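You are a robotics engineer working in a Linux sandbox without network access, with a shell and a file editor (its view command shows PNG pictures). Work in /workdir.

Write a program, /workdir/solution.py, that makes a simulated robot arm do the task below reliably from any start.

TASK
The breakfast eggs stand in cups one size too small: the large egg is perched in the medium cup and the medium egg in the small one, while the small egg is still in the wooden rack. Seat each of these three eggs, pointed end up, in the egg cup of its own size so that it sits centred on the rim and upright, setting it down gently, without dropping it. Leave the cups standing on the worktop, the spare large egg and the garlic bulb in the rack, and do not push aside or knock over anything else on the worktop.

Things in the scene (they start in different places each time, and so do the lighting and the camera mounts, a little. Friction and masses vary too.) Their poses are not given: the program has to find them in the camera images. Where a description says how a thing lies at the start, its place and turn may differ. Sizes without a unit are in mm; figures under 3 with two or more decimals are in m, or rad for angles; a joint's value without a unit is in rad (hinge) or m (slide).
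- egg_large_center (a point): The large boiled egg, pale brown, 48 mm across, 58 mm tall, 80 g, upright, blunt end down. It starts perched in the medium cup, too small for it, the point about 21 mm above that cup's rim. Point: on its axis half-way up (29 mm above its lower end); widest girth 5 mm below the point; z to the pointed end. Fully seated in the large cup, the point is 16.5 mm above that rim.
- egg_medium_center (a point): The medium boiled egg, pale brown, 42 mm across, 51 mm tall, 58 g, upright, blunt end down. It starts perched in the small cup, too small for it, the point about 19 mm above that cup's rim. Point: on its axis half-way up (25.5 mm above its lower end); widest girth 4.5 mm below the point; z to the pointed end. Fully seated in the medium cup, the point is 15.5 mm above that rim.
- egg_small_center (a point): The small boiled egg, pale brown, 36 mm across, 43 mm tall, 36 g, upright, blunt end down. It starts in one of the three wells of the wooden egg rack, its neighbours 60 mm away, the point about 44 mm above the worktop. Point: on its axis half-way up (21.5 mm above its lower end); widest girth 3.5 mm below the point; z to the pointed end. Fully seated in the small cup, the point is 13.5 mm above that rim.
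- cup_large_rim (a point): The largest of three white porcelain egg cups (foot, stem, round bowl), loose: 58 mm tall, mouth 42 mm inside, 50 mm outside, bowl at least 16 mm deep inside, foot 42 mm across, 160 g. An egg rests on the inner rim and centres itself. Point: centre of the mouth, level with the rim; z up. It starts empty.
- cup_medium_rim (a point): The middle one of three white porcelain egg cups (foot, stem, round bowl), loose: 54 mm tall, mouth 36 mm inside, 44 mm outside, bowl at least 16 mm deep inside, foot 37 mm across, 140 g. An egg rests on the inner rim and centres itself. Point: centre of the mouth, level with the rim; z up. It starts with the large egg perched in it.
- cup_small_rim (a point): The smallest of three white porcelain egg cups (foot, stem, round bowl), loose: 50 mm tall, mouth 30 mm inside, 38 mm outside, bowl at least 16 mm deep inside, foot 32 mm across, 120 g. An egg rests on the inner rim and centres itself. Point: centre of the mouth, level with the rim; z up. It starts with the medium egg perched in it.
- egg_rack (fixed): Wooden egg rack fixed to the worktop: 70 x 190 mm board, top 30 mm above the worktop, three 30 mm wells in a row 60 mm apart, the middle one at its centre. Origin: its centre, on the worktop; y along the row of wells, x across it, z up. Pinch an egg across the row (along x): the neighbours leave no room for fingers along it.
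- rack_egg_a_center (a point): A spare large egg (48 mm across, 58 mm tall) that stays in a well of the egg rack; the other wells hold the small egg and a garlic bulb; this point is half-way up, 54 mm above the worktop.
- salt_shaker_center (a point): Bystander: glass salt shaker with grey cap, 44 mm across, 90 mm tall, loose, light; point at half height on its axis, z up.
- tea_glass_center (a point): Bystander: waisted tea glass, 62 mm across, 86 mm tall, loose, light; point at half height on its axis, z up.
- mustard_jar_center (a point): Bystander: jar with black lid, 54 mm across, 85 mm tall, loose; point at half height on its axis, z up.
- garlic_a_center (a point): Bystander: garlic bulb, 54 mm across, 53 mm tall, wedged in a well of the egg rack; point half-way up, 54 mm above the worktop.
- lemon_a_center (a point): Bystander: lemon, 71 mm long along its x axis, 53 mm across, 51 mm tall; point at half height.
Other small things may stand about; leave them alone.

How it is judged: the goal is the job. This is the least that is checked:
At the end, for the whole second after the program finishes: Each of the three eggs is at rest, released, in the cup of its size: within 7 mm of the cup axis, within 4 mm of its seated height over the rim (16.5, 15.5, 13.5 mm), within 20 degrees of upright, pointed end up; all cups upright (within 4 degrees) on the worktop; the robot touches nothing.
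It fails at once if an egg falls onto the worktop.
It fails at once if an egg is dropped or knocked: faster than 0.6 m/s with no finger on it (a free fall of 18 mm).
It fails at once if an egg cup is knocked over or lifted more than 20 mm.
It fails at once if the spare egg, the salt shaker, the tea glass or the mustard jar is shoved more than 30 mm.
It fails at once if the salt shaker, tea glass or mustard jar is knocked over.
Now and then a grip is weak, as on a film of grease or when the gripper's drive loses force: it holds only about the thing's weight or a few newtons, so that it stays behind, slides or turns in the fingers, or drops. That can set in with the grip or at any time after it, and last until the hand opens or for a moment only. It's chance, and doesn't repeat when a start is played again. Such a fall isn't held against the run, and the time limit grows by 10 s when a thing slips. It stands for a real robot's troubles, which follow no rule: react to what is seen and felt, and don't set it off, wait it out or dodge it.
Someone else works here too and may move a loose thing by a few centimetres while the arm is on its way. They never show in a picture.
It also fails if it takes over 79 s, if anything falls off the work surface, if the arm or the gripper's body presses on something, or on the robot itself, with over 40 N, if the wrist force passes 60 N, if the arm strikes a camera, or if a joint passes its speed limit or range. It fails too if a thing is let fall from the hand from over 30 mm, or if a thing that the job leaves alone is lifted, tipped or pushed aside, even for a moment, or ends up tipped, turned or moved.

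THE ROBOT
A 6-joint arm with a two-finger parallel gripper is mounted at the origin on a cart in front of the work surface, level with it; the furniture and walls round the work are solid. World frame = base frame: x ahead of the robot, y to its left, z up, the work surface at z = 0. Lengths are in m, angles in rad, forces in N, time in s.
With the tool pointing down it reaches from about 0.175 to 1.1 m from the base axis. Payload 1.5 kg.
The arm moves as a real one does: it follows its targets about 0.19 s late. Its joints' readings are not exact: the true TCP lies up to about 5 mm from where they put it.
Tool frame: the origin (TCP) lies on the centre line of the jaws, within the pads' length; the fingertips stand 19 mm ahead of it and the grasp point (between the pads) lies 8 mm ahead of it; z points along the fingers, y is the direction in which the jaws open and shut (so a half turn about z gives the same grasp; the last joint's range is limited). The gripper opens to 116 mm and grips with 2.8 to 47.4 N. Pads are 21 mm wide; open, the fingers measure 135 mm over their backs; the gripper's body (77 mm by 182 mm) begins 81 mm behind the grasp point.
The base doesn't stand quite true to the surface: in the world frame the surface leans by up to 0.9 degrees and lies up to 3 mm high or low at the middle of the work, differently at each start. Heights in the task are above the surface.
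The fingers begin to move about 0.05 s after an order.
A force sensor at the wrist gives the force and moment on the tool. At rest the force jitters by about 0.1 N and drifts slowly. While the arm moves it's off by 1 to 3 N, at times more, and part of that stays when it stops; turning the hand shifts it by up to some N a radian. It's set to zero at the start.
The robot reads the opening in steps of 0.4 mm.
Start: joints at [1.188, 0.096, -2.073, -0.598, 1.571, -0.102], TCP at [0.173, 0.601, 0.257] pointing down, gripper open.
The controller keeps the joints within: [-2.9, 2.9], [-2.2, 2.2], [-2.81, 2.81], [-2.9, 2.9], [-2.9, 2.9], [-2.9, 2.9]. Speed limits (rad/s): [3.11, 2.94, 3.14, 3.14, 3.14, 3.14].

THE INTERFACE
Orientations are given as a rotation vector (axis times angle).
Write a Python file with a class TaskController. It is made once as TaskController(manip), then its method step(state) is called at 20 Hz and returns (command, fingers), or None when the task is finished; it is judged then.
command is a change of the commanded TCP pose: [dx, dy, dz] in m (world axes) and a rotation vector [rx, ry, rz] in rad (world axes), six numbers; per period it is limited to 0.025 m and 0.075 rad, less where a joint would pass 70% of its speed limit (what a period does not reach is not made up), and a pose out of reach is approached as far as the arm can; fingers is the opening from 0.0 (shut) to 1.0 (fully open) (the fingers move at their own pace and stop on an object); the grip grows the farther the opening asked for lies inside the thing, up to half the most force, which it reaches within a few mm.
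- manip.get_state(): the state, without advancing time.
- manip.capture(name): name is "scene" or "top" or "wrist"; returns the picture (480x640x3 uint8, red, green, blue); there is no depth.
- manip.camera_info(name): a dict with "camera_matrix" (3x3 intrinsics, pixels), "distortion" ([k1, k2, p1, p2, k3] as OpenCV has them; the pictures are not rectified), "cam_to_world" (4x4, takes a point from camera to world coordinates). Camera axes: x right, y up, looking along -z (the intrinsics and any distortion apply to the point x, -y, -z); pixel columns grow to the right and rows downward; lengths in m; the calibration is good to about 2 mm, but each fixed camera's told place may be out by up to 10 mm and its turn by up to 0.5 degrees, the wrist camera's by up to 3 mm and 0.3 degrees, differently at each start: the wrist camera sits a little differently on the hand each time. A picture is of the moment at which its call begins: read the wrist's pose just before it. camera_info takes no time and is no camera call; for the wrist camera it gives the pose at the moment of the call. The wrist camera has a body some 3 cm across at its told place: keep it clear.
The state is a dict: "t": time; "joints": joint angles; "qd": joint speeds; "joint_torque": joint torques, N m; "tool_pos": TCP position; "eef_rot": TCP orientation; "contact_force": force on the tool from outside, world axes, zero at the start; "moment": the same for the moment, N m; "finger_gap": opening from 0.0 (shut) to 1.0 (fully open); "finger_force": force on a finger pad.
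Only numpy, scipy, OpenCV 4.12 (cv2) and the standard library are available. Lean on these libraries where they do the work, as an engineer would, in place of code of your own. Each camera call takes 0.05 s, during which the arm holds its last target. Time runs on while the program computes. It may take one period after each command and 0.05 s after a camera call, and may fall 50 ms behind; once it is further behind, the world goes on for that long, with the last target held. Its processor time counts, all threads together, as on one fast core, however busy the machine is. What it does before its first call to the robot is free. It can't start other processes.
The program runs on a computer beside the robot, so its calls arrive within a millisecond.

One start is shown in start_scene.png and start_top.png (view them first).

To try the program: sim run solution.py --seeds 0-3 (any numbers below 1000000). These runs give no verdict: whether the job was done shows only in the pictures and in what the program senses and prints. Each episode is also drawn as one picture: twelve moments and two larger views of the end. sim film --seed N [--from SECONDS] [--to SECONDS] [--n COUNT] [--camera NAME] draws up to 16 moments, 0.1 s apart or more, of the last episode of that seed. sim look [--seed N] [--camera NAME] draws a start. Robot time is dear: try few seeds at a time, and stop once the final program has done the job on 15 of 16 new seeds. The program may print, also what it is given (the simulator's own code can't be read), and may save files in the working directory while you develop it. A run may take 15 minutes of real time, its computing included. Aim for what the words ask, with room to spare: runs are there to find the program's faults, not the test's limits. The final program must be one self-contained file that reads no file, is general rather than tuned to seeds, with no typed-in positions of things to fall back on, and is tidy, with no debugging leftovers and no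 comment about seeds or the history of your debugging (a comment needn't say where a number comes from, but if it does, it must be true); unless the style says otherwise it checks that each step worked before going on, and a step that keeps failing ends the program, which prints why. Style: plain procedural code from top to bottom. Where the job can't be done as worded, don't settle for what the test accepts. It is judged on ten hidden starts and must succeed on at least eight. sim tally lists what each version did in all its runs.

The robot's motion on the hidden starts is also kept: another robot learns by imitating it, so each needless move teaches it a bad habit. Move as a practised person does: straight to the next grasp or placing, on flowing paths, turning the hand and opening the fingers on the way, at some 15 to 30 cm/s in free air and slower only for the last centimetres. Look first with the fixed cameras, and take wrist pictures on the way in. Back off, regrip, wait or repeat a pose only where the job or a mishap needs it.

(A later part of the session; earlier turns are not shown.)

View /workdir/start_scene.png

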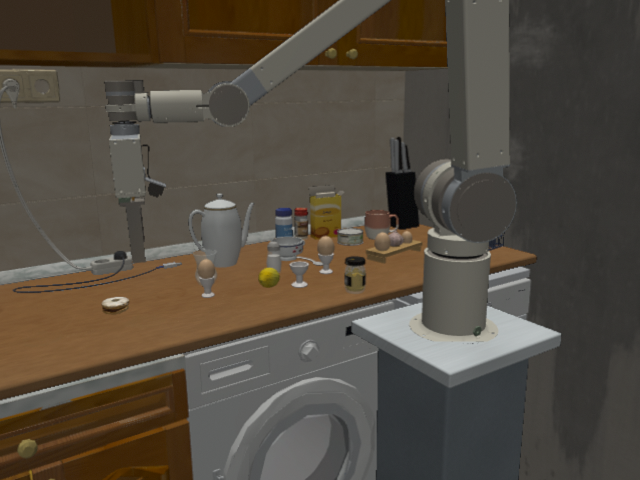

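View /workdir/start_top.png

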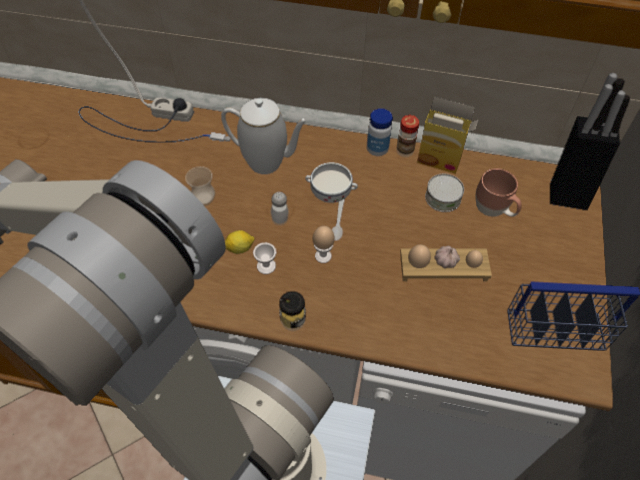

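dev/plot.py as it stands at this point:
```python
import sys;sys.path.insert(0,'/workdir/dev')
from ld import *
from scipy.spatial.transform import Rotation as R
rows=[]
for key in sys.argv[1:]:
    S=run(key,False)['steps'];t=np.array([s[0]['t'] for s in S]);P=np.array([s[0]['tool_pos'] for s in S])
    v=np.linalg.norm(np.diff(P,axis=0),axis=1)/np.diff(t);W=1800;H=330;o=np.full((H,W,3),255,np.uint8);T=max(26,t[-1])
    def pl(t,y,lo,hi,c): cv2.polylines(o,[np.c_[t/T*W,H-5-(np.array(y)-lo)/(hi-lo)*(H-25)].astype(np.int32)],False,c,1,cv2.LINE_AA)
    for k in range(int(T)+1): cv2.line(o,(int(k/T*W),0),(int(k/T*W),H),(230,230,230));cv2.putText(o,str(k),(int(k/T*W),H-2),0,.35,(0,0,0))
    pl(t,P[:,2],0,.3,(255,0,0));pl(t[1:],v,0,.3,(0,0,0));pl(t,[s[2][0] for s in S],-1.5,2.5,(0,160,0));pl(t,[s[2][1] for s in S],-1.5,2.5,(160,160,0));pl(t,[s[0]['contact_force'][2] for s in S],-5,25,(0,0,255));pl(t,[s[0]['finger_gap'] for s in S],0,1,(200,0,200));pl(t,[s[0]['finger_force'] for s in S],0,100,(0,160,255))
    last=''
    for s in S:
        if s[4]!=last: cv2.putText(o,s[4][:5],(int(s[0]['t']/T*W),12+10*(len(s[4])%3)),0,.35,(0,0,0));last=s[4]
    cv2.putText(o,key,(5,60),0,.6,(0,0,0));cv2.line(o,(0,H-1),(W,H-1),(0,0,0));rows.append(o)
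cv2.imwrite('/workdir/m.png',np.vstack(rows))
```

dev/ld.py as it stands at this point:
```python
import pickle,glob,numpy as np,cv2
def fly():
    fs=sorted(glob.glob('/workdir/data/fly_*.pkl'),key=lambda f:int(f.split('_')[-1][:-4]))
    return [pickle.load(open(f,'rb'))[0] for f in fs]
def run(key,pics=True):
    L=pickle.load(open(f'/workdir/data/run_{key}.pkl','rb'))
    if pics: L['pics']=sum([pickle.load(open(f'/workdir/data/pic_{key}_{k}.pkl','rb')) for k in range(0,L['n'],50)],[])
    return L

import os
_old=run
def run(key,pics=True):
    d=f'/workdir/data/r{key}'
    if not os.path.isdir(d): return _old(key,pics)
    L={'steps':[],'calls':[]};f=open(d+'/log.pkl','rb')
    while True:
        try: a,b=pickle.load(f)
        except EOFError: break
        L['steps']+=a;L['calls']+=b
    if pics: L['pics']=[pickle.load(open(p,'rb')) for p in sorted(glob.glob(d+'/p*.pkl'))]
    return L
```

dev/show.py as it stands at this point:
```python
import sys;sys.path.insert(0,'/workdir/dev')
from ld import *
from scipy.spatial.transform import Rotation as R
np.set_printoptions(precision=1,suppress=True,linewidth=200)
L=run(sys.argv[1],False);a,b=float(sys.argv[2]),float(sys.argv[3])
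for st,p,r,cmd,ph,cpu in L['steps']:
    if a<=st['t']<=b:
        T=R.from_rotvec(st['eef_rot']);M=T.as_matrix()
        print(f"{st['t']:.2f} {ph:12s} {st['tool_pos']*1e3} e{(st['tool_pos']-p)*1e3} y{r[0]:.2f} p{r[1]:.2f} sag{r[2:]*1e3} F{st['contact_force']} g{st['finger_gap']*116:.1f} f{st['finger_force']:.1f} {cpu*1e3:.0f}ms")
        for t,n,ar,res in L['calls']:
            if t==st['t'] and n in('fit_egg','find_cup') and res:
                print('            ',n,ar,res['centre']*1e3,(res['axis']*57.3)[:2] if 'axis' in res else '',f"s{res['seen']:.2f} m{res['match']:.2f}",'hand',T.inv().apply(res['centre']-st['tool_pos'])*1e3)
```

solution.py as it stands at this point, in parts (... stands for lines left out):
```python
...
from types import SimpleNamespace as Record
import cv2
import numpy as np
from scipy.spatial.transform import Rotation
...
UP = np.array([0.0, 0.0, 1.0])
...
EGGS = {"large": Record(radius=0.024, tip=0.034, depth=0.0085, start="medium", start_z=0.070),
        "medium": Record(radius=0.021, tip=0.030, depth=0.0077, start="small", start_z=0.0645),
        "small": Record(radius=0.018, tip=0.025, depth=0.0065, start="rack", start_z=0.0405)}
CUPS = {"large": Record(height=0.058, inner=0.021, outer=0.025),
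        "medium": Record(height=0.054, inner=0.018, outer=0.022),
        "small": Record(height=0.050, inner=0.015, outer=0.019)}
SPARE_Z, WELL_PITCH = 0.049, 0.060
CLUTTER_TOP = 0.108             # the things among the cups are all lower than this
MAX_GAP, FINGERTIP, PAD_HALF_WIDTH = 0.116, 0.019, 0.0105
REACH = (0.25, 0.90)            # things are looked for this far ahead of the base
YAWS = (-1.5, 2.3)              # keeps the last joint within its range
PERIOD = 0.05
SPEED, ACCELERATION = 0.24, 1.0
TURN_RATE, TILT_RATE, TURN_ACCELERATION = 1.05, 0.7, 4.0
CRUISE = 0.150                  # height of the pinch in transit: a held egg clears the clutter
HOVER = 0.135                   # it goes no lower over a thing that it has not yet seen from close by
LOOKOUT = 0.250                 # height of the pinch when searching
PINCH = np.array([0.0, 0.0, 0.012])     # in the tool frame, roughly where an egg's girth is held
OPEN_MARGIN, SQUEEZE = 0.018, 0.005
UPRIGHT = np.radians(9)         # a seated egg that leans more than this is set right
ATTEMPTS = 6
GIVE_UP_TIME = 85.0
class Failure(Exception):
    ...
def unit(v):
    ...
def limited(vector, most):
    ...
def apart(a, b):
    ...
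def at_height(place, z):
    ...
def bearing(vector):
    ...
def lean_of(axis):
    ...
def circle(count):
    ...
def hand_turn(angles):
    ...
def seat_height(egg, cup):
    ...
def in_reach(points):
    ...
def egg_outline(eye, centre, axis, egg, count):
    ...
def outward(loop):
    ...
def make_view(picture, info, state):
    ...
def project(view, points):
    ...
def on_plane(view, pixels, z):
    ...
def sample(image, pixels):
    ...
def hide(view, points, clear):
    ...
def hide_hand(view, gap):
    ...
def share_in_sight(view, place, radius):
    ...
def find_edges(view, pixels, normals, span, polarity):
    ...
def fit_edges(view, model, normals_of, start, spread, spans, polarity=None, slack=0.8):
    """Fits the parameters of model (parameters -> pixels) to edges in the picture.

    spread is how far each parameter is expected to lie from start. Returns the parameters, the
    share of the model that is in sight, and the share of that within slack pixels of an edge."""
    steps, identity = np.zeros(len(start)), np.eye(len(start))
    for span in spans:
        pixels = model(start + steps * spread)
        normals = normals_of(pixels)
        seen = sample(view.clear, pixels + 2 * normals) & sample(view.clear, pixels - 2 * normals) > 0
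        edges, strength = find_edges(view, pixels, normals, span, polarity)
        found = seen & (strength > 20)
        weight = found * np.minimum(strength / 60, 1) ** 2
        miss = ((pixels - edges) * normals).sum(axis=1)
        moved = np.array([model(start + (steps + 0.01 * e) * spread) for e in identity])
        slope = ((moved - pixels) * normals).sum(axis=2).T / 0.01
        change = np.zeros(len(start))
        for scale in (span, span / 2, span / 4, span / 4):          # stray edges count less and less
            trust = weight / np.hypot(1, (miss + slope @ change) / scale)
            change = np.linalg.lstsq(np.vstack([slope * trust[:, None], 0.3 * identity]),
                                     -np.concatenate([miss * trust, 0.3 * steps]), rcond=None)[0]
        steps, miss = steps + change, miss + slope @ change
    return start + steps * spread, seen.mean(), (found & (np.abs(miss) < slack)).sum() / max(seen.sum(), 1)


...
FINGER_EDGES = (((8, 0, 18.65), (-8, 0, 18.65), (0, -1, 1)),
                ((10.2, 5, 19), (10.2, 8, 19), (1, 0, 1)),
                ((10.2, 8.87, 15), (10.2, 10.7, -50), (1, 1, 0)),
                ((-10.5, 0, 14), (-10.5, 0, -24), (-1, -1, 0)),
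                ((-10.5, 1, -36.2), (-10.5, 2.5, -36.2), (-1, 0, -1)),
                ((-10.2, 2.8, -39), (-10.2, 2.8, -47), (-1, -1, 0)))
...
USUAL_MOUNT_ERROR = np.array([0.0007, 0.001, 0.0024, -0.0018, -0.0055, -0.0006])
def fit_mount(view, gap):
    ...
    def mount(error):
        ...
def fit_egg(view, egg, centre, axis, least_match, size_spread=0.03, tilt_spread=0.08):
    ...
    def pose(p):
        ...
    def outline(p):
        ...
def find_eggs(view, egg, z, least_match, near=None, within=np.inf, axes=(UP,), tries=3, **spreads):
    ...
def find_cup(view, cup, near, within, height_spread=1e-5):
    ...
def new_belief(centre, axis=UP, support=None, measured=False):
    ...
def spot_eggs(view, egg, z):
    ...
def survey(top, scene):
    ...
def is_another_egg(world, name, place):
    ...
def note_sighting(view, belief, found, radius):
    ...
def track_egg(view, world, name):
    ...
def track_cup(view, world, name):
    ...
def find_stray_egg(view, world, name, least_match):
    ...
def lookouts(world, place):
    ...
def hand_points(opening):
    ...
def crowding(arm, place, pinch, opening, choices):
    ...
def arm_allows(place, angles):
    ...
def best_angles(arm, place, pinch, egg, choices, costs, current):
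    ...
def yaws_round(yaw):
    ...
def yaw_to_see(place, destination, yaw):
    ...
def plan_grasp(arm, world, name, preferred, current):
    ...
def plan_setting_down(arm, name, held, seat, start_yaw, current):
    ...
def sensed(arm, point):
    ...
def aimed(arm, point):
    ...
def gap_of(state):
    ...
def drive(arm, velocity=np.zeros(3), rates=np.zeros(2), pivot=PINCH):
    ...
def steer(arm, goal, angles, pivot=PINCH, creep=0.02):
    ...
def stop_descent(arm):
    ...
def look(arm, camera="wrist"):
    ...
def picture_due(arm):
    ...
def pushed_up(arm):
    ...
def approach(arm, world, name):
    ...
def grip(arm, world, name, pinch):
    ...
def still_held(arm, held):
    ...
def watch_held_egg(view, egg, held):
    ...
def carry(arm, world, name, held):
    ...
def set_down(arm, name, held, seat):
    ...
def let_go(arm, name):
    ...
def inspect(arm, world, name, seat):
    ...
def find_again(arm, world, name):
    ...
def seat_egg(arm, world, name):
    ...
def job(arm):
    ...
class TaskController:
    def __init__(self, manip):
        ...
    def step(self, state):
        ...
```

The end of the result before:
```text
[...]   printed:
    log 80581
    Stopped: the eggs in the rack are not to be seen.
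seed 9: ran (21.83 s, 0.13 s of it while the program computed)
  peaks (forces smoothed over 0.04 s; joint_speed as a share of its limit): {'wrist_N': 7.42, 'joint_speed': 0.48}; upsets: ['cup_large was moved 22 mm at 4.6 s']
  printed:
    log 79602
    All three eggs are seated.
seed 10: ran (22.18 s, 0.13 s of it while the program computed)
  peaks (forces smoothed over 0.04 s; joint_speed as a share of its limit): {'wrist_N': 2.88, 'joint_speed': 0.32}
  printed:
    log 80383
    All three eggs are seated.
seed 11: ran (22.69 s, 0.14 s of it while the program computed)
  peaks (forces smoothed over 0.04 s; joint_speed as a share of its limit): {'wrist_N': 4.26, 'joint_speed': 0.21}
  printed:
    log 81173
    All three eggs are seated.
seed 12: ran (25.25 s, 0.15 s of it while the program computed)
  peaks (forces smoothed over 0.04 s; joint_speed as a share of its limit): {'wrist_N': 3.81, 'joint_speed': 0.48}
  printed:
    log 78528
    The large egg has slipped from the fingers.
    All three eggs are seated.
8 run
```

```bash
cd /workdir; python3 dev/plot.py 77154 81306 79602 80383 81173 78528; cat > dev/tsv.py <<'E'
import sys,time;sys.path.insert(0,'dev');sys.path.insert(0,'.')
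from ld import *
from solution import *
np.set_printoptions(precision=0,suppress=True,linewidth=170)
for key in sys.argv[1:]:
    P=run(key)['pics'];top,scene=[make_view(p[3],p[2],p[1]) for p in P[:2]]
    for v,egg,z in ((top,Record(radius=.0225,tip=.032),.067),(top,EGGS['small'],.0405)):
        for e in find_eggs(v,egg,z,.3,tries=7,size_spread=.1,tilt_spread=1e-4): 
            c=on_plane(v,project(v,e.centre),z);print(key,z,c*1e3,round(egg.radius*np.linalg.norm(c-v.origin)/np.linalg.norm(e.centre-v.origin)*1e3,1),round(e.match,2),round(e.shell,2),sample(v.tint,project(v,c-np.linspace(0.035, 0.065, 8)[:, None] * UP))*100)
E
python3 dev/tsv.py 78844 80581
```

View /workdir/m.png

```text
78844 0.067 [ 460. -181.   67.] 23.2 0.89 0.98 [-17. -17. -16. -16. -16. -16. -16. -16.]
78844 0.067 [449. 129.  67.] 19.8 0.86 1.0 [-51. -66. -67. -60. -52. -50. -53. -58.]
78844 0.0405 [467. 136.  40.] 20.3 0.86 1.0 [-44. -63. -68. -62. -54. -50. -51. -56.]
80581 0.067 [ 398. -240.   67.] 23.6 0.98 1.0 [-16. -17. -16. -14. -13. -12. -13. -13.]
80581 0.067 [508.  50.  67.] 23.3 0.86 1.0 [-22. -43. -59. -62. -59. -53. -50. -50.]
80581 0.067 [509. 155.  67.] 20.2 0.86 1.0 [-49. -60. -61. -55. -51. -50. -50. -55.]
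80581 0.067 [ 421. -186.   67.] 23.1 0.67 0.62 [-33. -24. -16. -13. -13. -12. -12. -13.]
80581 0.067 [ 339. -421.   67.] 22.3 0.58 0.7 [-15. -31. -61. -82. -81. -48. -17.  -6.]
80581 0.0405 [ 448. -592.   40.] 15.9 0.59 0.65 [-84. -89. -86. -83. -84. -84. -83. -83.]
80581 0.0405 [ 834. -126.   40.] 14.5 0.59 0.74 [-18.  -8.  -3. -11. -21. -23. -19.  -9.]
80581 0.0405 [ 385. -428.   40.] 16.9 0.48 0.69 [-47. -60. -53. -38. -25. -17. -14. -12.]
```

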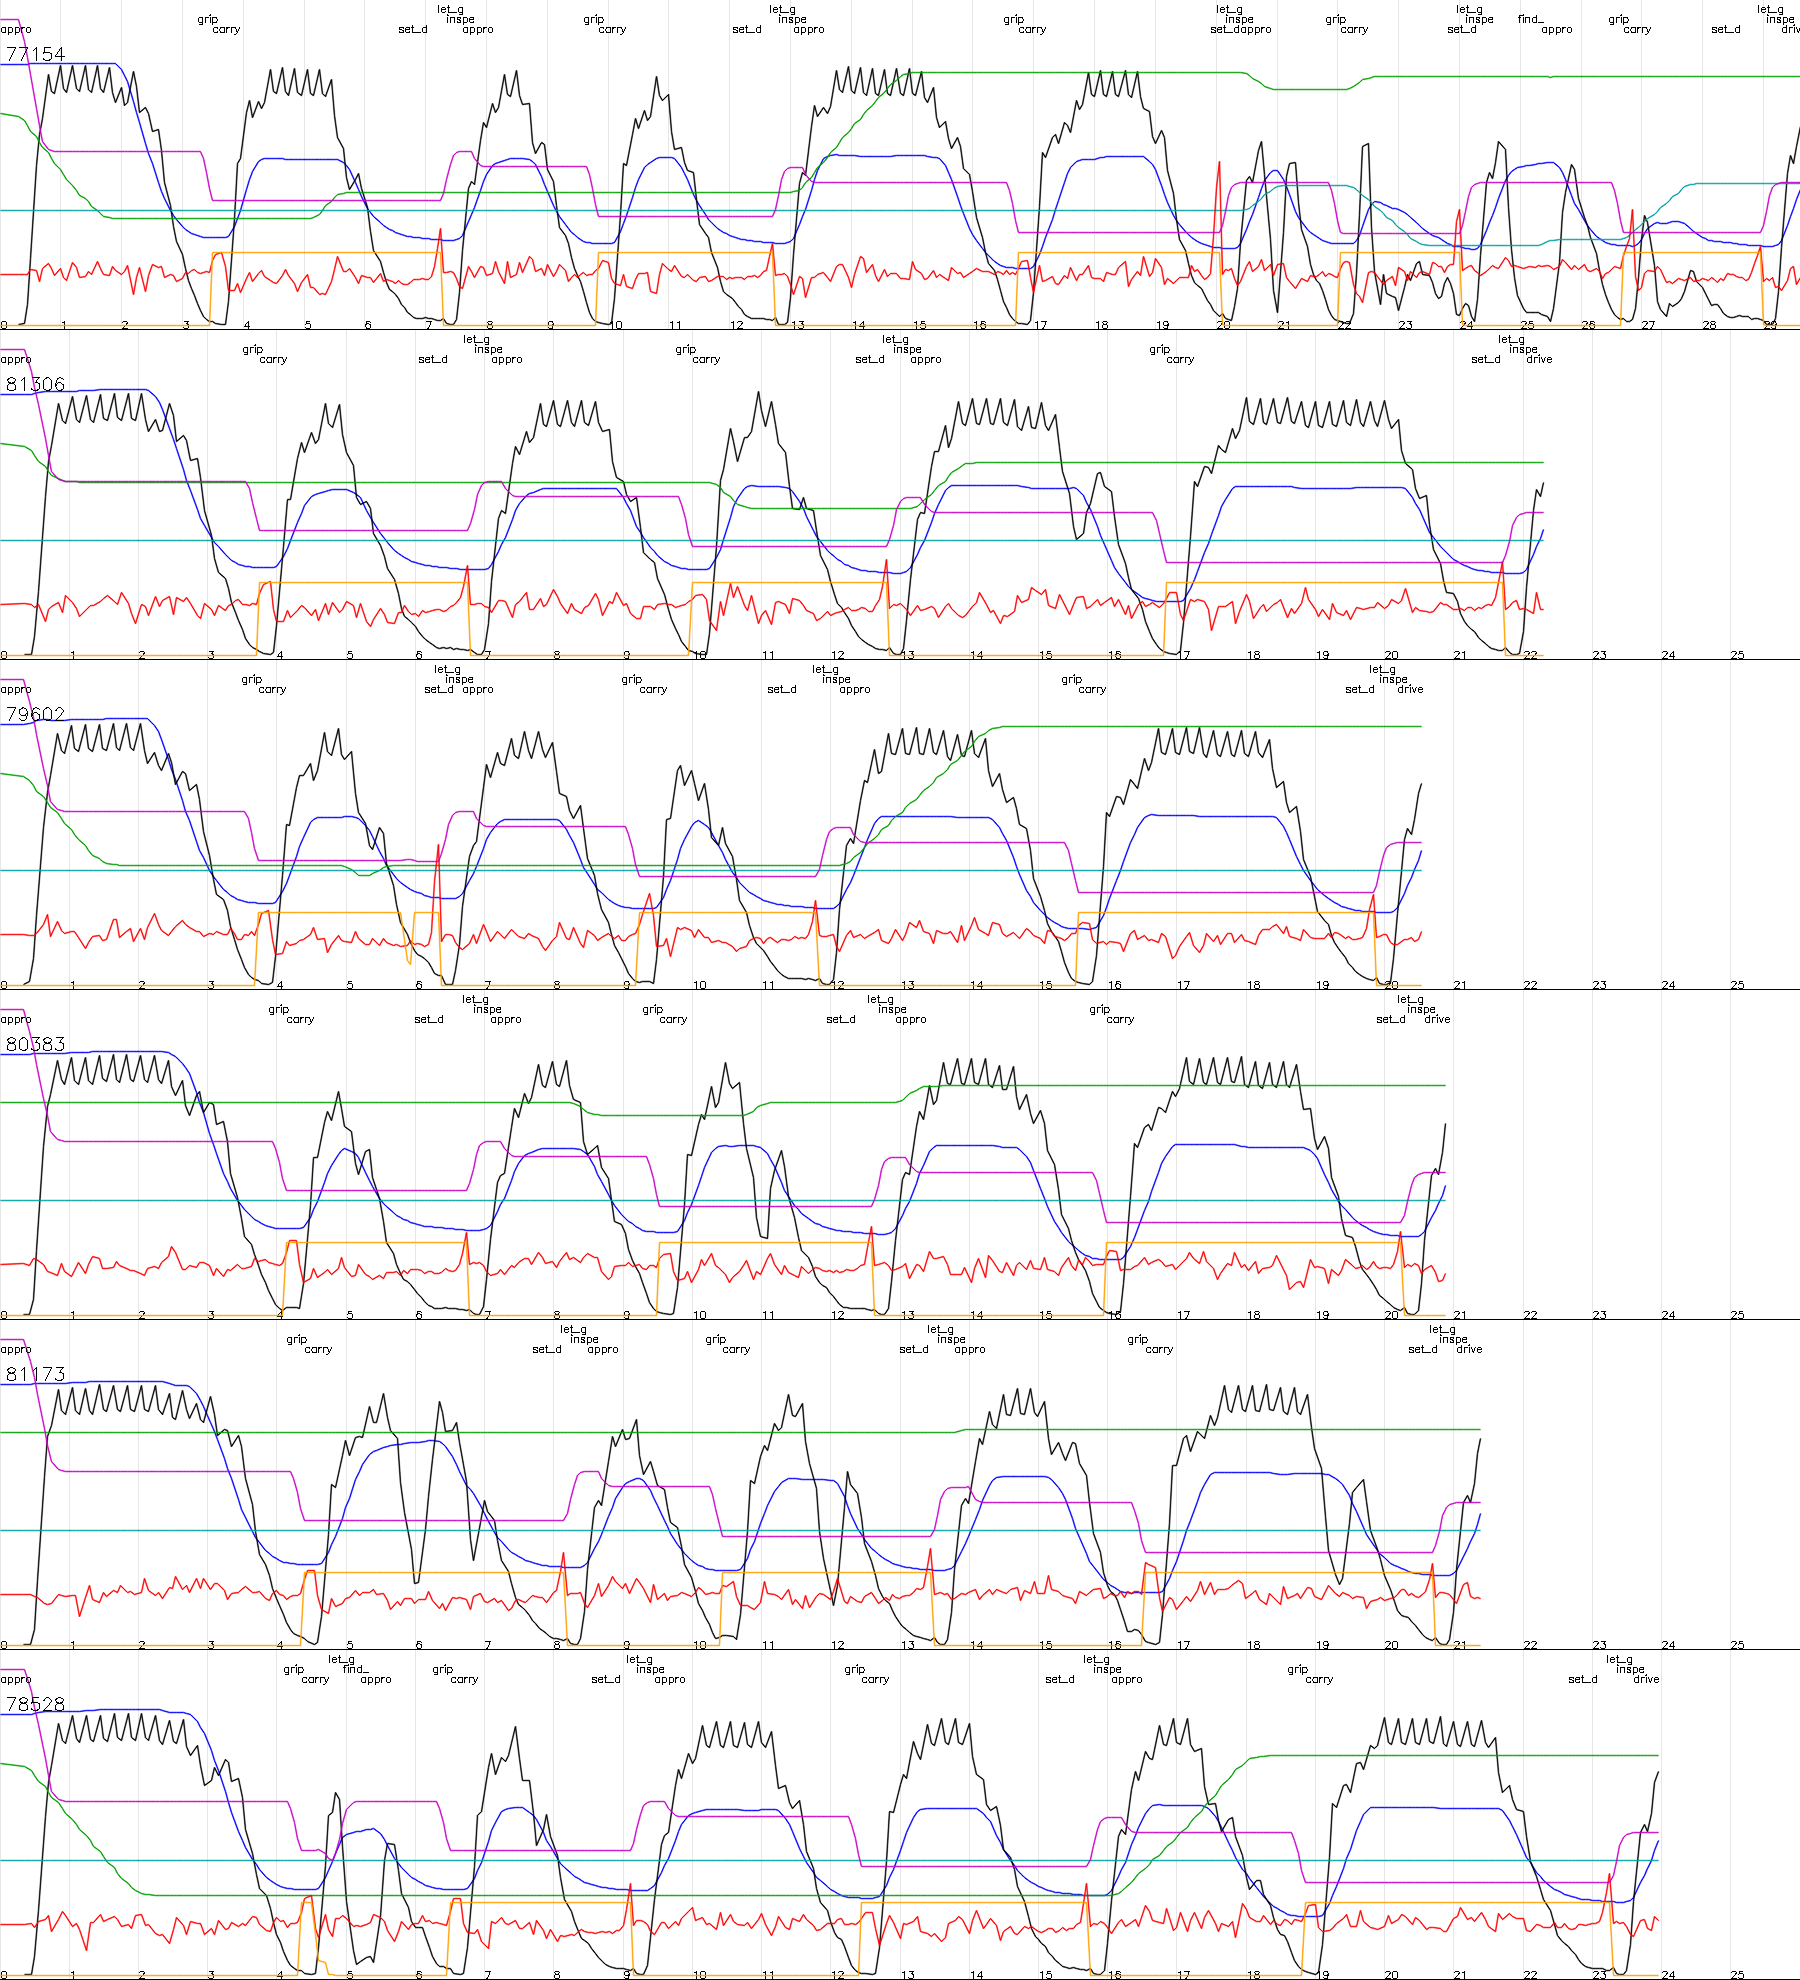

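```bash
cd /workdir; python3 dev/show.py 77154 18.4 25 | grep -B1 "^    " | cut -c1-170 | grep -v "^--" | head -90; cat > dev/pics.py <<'E'
import sys;sys.path.insert(0,'/workdir/dev')
from ld import *
P=[p for p in run(sys.argv[1])['pics'] if float(sys.argv[2])<=p[1]['t']<=float(sys.argv[3])]
P=[P[int(k)] for k in np.linspace(0,len(P)-1,min(12,len(P)))]
crop=len(sys.argv)>4
ims=[]
for p in P:
    o=p[3][:,:,::-1].copy()
    if crop: o=cv2.resize(o[180:420,140:460],None,fx=2,fy=2)
    cv2.putText(o,'%s %.2f'%(p[0],p[1]['t']),(5,20),0,.7,(0,255,0),2);ims.append(o)
while len(ims)%3: ims.append(ims[0]*0)
cv2.imwrite('/workdir/m.png',np.vstack([np.hstack(ims[k:k+3]) for k in range(0,len(ims),3)]))
E
python3 dev/pics.py 77154 18.9 21.7 c
```

View /workdir/m.png

```text
18.40 carry        [501.3  41.8 165.3] e[-14.7 -70.6  -1.4] y1.82 p0.00 sag[0.3 0.4 1.1] F[ 0.1 -1.2  0.6] g35.0 f23.7 31ms
             find_cup [0.07] [530.4 192.5  53.7]  s0.59 m0.96 hand [139.4  64.2 111.6]
18.60 carry        [509.6  88.6 165.3] e[-14.8 -68.8  -1.4] y1.82 p0.00 sag[0.3 0.4 1.1] F[ 0.6 -0.2 -0.5] g35.0 f23.7 33ms
             find_cup [0.07] [530.5 192.7  53.7]  s1.00 m1.00 hand [ 96.1  45.2 111.6]
             find_cup [0.006] [530.7 192.9  52. ]  s1.00 m1.00 hand [ 96.2  45.5 113.2]
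18.80 carry        [518.5 134.6 165.2] e[-11.4 -52.3  22.5] y1.82 p0.00 sag[0.3 0.4 1.1] F[-0.5  1.1  1.7] g35.0 f23.7 31ms
             fit_egg [0.85, 0.02, 0.15, 0.018] [518.2 134.9 155.6] [-2.9 40.2] s0.70 m0.98 hand [ 0.3 -0.2  9.6]
             find_cup [0.07] [530.7 192.9  52. ]  s1.00 m1.00 hand [ 53.7  25.9 113.3]
             find_cup [0.006] [530.7 192.9  52. ]  s1.00 m1.00 hand [ 53.7  25.9 113.2]
19.00 carry        [525.1 170.7 152.9] e[ -5.4 -20.9  43.6] y1.82 p0.00 sag[0.3 0.4 1.1] F[-1.5  0.2  1.5] g35.0 f23.7 29ms
             fit_egg [0.85, 0.02, 0.15, 0.018] [524.8 171.4 143.8] [-3.2 38.8] s0.70 m0.98 hand [ 0.7 -0.1  9.1]
             find_cup [0.07] [530.5 193.   52. ]  s1.00 m0.95 hand [ 20.3  11.  100.8]
             find_cup [0.006] [530.5 193.1  52.5]  s1.00 m0.93 hand [ 20.4  10.9 100.3]
19.20 carry        [527.5 185.5 120.8] e[-2.8 -6.6 29.8] y1.82 p0.00 sag[0.3 0.4 1.1] F[-2.1  0.5 -0.4] g35.0 f23.7 33ms
             fit_egg [0.85, 0.02, 0.15, 0.018] [527.2 185.8 111.1] [-2.6 39.7] s0.72 m0.93 hand [ 0.4 -0.2  9.6]
             find_cup [0.07] [530.3 193.2  52.5]  s0.73 m0.99 hand [ 6.8  5.  68.2]
             find_cup [0.006] [530.3 193.1  52.1]  s0.73 m1.00 hand [ 6.6  5.  68.6]
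19.40 carry        [530.1 188.7  98.8] e[-0.1 -3.6 17.7] y1.82 p0.00 sag[0.3 0.4 1.1] F[-0.8 -0.1 -0.4] g35.0 f23.7 30ms
             find_cup [0.07] [530.1 193.2  52.1]  s0.54 m1.00 hand [ 4.3  1.2 46.7]
20.40 approach     [528.4 192.7  80.1] e[ -1.4   0.1 -46.2] y1.82 p0.00 sag[1.2 0.6 1.7] F[-1.   0.6 -0.7] g54.1 f0.0 18ms
             fit_egg [0.7, 0.018] [529.7 192.3  65.1] [-2.  42.1] s1.00 m0.92 hand [-0.6  1.3 15. ]
20.60 approach     [526.2 192.1 108.4] e[ -2.3  -0.5 -48.3] y1.74 p0.07 sag[1.2 0.6 1.7] F[-0.9  0.5  0.2] g54.1 f0.0 16ms
             fit_egg [0.7, 0.018] [530.  192.2  64.2] [-2.6 38.5] s1.00 m0.95 hand [-0.9  4.1 44.2]
20.80 approach     [524.8 190.7 141.8] e[-3.5 -3.5 -7.1] y1.63 p0.21 sag[1.2 0.6 1.7] F[-0.9 -1.   0.3] g54.1 f0.0 18ms
             fit_egg [0.7, 0.018] [530.2 192.3  64. ] [-0.4 35.4] s1.00 m0.95 hand [ 3.8  6.2 77.6]
21.00 approach     [525.1 192.3 152. ] e[-4.8 -4.  37.6] y1.59 p0.31 sag[-0.2  0.1  0.1] F[-1.5 -0.2  1. ] g54.1 f0.0 15ms
             fit_egg [0.7, 0.018] [530.  192.4  65. ] [ 0.7 40.3] s1.00 m0.95 hand [12.9  5.3 86. ]
21.20 approach     [525.7 195.4 128. ] e[-4.3 -1.4 33.7] y1.58 p0.33 sag[-0.2  0.1  0.1] F[-0.6 -0.  -0.7] g54.1 f0.0 15ms
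             fit_egg [0.7, 0.018] [529.7 192.7  66.3] [ 3.2 48.7] s1.00 m0.86 hand [13.8  4.2 60.2]
22.40 carry        [530.5 200.3  96.8] e[  1.2   4.9 -22.9] y1.72 p0.19 sag[0.1 0.3 0.8] F[-0.8  0.4 -2.8] g34.7 f23.7 20ms
             find_cup [0.07] [529.7 192.8  52.1]  s0.61 m0.86 hand [ 6.9 -1.1 44.8]
22.60 carry        [534.  203.3 121.4] e[ 4.4 10.  11.4] y1.75 p0.05 sag[0.1 0.3 0.8] F[-0.2  0.8  0.2] g34.7 f23.7 27ms
             find_cup [0.07] [530.  192.9  52.1]  s0.71 m0.91 hand [ 6.6 -5.5 69.7]
             find_cup [0.006] [530.  192.8  52. ]  s0.71 m0.91 hand [ 6.5 -5.5 69.8]
22.80 carry        [532.3 200.  117.1] e[ 2.9 10.  13. ] y1.76 p-0.09 sag[1.1 1.9 1.3] F[-0.8  0.7 -0.7] g34.7 f23.7 25ms
             find_cup [0.07] [530.1 192.9  52. ]  s0.58 m0.89 hand [ 0.6 -3.5 65.4]
23.00 carry        [533.3 196.7 113.8] e[ 4.4  9.7 18.7] y1.76 p-0.23 sag[2.  3.1 2.7] F[-0.3  1.4  0.6] g34.7 f23.7 22ms
             find_cup [0.07] [530.1 193.1  52. ]  s0.47 m0.98 hand [-4.7 -4.3 61.6]
```

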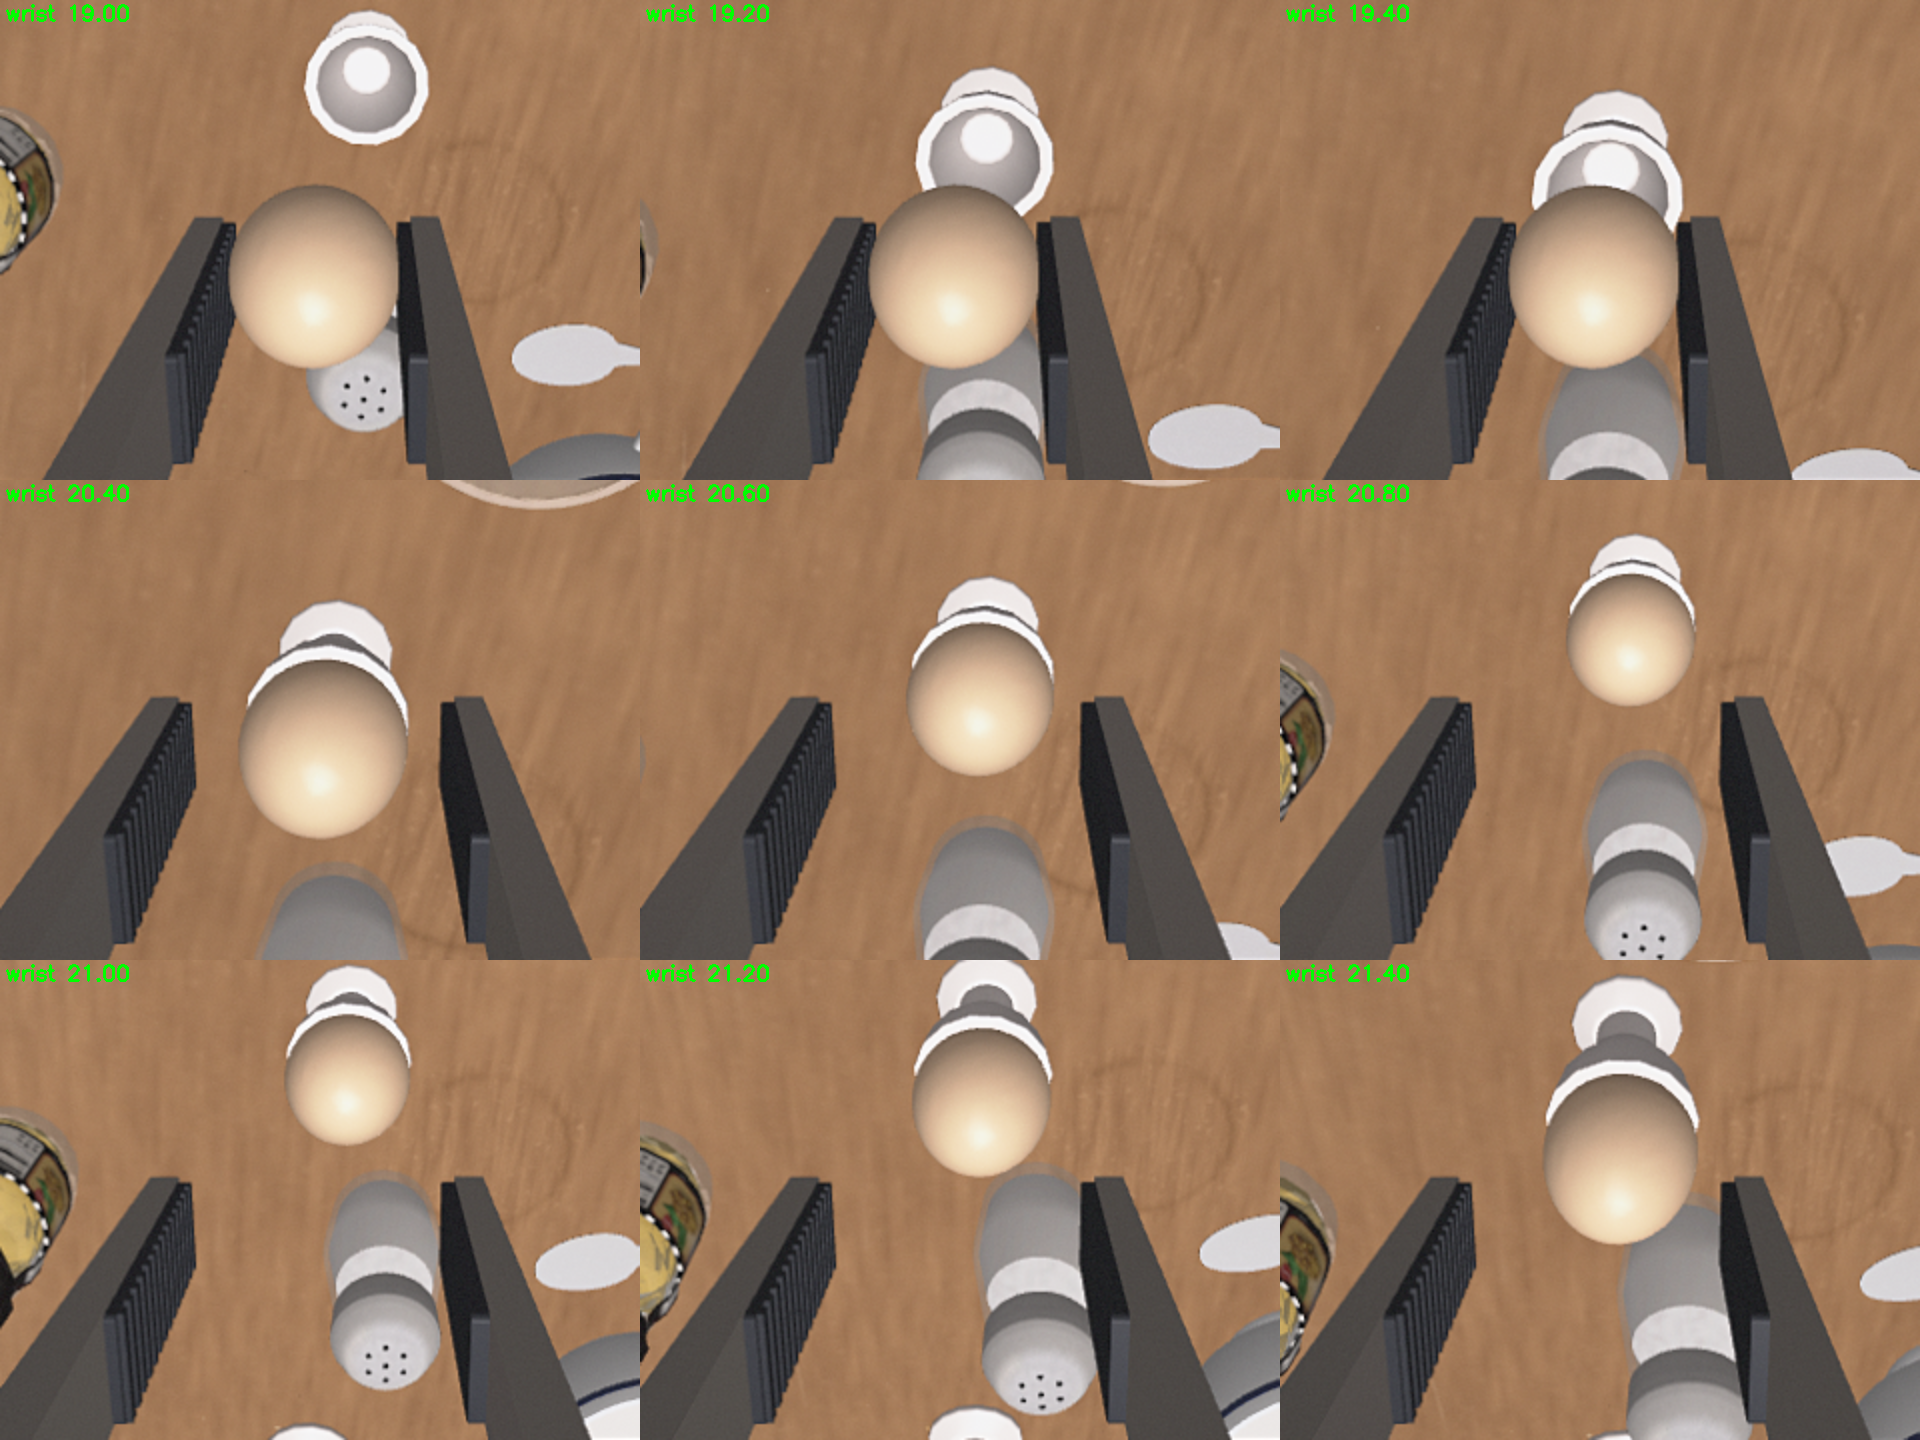

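```bash
cd /workdir; cat > dev/tam.py <<'E'
import sys,time;sys.path.insert(0,'dev');sys.path.insert(0,'.')
from ld import *
src=open('solution.py').read().replace("    return start + steps * spread, seen.mean(),","    global TIGHT;TIGHT=(found*np.exp(-(miss/.5)**2)).sum()/max(seen.sum(),1)\n    return start + steps * spread, seen.mean(),")
exec(src)
np.set_printoptions(precision=2,suppress=True,linewidth=170)
for key in sys.argv[1:]:
    L=run(key);P=L['pics'];c,s,i,im=P[2];mount,_=fit_mount(make_view(im,i,s),gap_of(s))
    out={}
    for c,s,i,im in P:
        if c!='wrist' or s['finger_force']<3 or s['t']>20.5: continue
        v=make_view(im,i,s);v.origin,v.axes=v.hand+v.turn@mount.origin,v.turn@mount.axes;hide_hand(v,gap_of(s))
        n=min(EGGS,key=lambda n:abs(2*EGGS[n].radius-gap_of(s)));egg=EGGS[n];c0=v.hand+v.turn@[0,0,.019-egg.depth]
        a=fit_egg(v,egg,c0,UP,0,.02,.15);ta=TIGHT
        if not a: continue
        b=unit(v.origin-a.centre);m=2*(a.axis@b)*b-a.axis
        f=fit_egg(v,egg,a.centre+.25*.0015*unit(a.axis-m),m,0,.02,.15);tf=TIGHT
        if f: out.setdefault(n,[]).append((ta,tf,np.degrees(lean_of(a.axis)),np.degrees(lean_of(f.axis)),a.match,((a.centre-v.hand)@v.turn)[2]*1e3))
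    for n,o in out.items():
        o=np.array(o);print(key,n,'tight',np.percentile(o[:,0],[0,50]),'diff',np.percentile(o[:,0]-o[:,1],[0,20,50]),'lean',np.percentile(o[:,2],[50,100]),'mirror',np.median(o[:,3]).round(),'match',o[:,4].min().round(2),'z',o[:,5].round(1)[::2])
E
python3 dev/tam.py 77154 81306 79602 80383 81173 78528 78062
```

```text
77154 large tight [0.05 0.84] diff [-0.54 -0.04  0.23] lean [ 1.31 18.82] mirror 47.0 match 0.06 z [11.4 10.9 10.7 11.4 11.4  2.7  8.5]
77154 medium tight [0.85 0.88] diff [0.26 0.27 0.29] lean [1.01 1.68] mirror 45.0 match 0.94 z [11.7 11.6 11.5 11.8 12. ]
77154 small tight [0.11 0.63] diff [-0.59 -0.18 -0.09] lean [ 1.7  39.25] mirror 45.0 match 0.13 z [13.1 11.7  8.4 -5.2  8.3 13.1 12.8]
81306 large tight [0.83 0.9 ] diff [0.16 0.2  0.23] lean [0.48 0.9 ] mirror 47.0 match 0.95 z [10.8 11.3 11.3 11.1 11.4]
81306 medium tight [0.86 0.91] diff [0.29 0.29 0.31] lean [1.14 1.94] mirror 47.0 match 0.96 z [12.  12.  11.9 11.8 12.3]
81306 small tight [0.25 0.88] diff [-0.27 -0.06  0.14] lean [ 1.33 32.05] mirror 46.0 match 0.28 z [12.3  7.7 11.6 13.4 13.5 13.6 14.1 -1.3  2.  13.8]
79602 large tight [0.65 0.81] diff [0.04 0.06 0.2 ] lean [0.86 3.48] mirror 46.0 match 0.74 z [11.5  9.6 11.5 11.7 10.6]
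79602 medium tight [0.8  0.84] diff [0.12 0.21 0.22] lean [0.6  1.15] mirror 46.0 match 0.92 z [11.8 11.8 11.7 11.7]
79602 small tight [0.45 0.6 ] diff [-0.23 -0.12 -0.05] lean [ 4.85 15.19] mirror 45.0 match 0.5 z [ 7.8 11.4 12.4  7.6 11.9 11.6 10.6 12.5 13.4]
80383 large tight [0.57 0.89] diff [-0.01  0.12  0.27] lean [ 0.85 14.09] mirror 48.0 match 0.75 z [ 6.8 10.9 11.1 11. ]
80383 medium tight [0.14 0.83] diff [-0.49  0.06  0.22] lean [1.16 3.66] mirror 46.0 match 0.19 z [12.1 11.9 12.1 12.5 12.1  2.7]
80383 small tight [0.3  0.74] diff [-0.11 -0.02  0.04] lean [ 0.93 38.23] mirror 46.0 match 0.46 z [13.1  3.6 12.7 -4.7 13.1 12.3 12.3 12.2 12.5]
81173 large tight [0.56 0.88] diff [-0.1   0.17  0.25] lean [1.42 5.02] mirror 48.0 match 0.6 z [ 9.2 10.4 10.2 10.4 10.5 10.3  9.6 10.4]
81173 medium tight [0.79 0.89] diff [0.18 0.21 0.24] lean [1.19 1.66] mirror 47.0 match 0.89 z [10.8 10.9 10.8 10.8 10.9 11. ]
81173 small tight [0.63 0.69] diff [-0.16 -0.05 -0.  ] lean [2.86 6.16] mirror 48.0 match 0.66 z [11.6  9.6 10.4 10.4 11.1 10.6 10.9 11.4 10.5]
78528 large tight [0.3  0.52] diff [-0.32 -0.3  -0.06] lean [ 8.78 17.13] mirror 45.0 match 0.34 z [7.7 7.  6.4 6.8 7.9]
78528 medium tight [0.84 0.89] diff [0.21 0.22 0.26] lean [0.61 1.39] mirror 47.0 match 0.94 z [11.9 11.6 12.  11.8 11.6 11.5]
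78528 small tight [0.41 0.59] diff [-0.39 -0.25 -0.19] lean [ 2.66 15.84] mirror 46.0 match 0.45 z [12.8 10.4 13.3 13.7  7.6]
78062 large tight [0.28 0.6 ] diff [-0.35 -0.26 -0.07] lean [4.57 9.48] mirror 44.0 match 0.38 z [ 9.1 11.7 13.2 13.  11.1]
78062 medium tight [0.85 0.91] diff [0.19 0.21 0.25] lean [0.79 1.52] mirror 45.0 match 0.96 z [13.1 13.4 14.5 14.9 16. ]
78062 small tight [0.23 0.68] diff [-0.54 -0.23 -0.02] lean [ 8.36 29.01] mirror 45.0 match 0.29 z [ 7.   0.1  5.6 13.  14.2 14.3 13.9]
```

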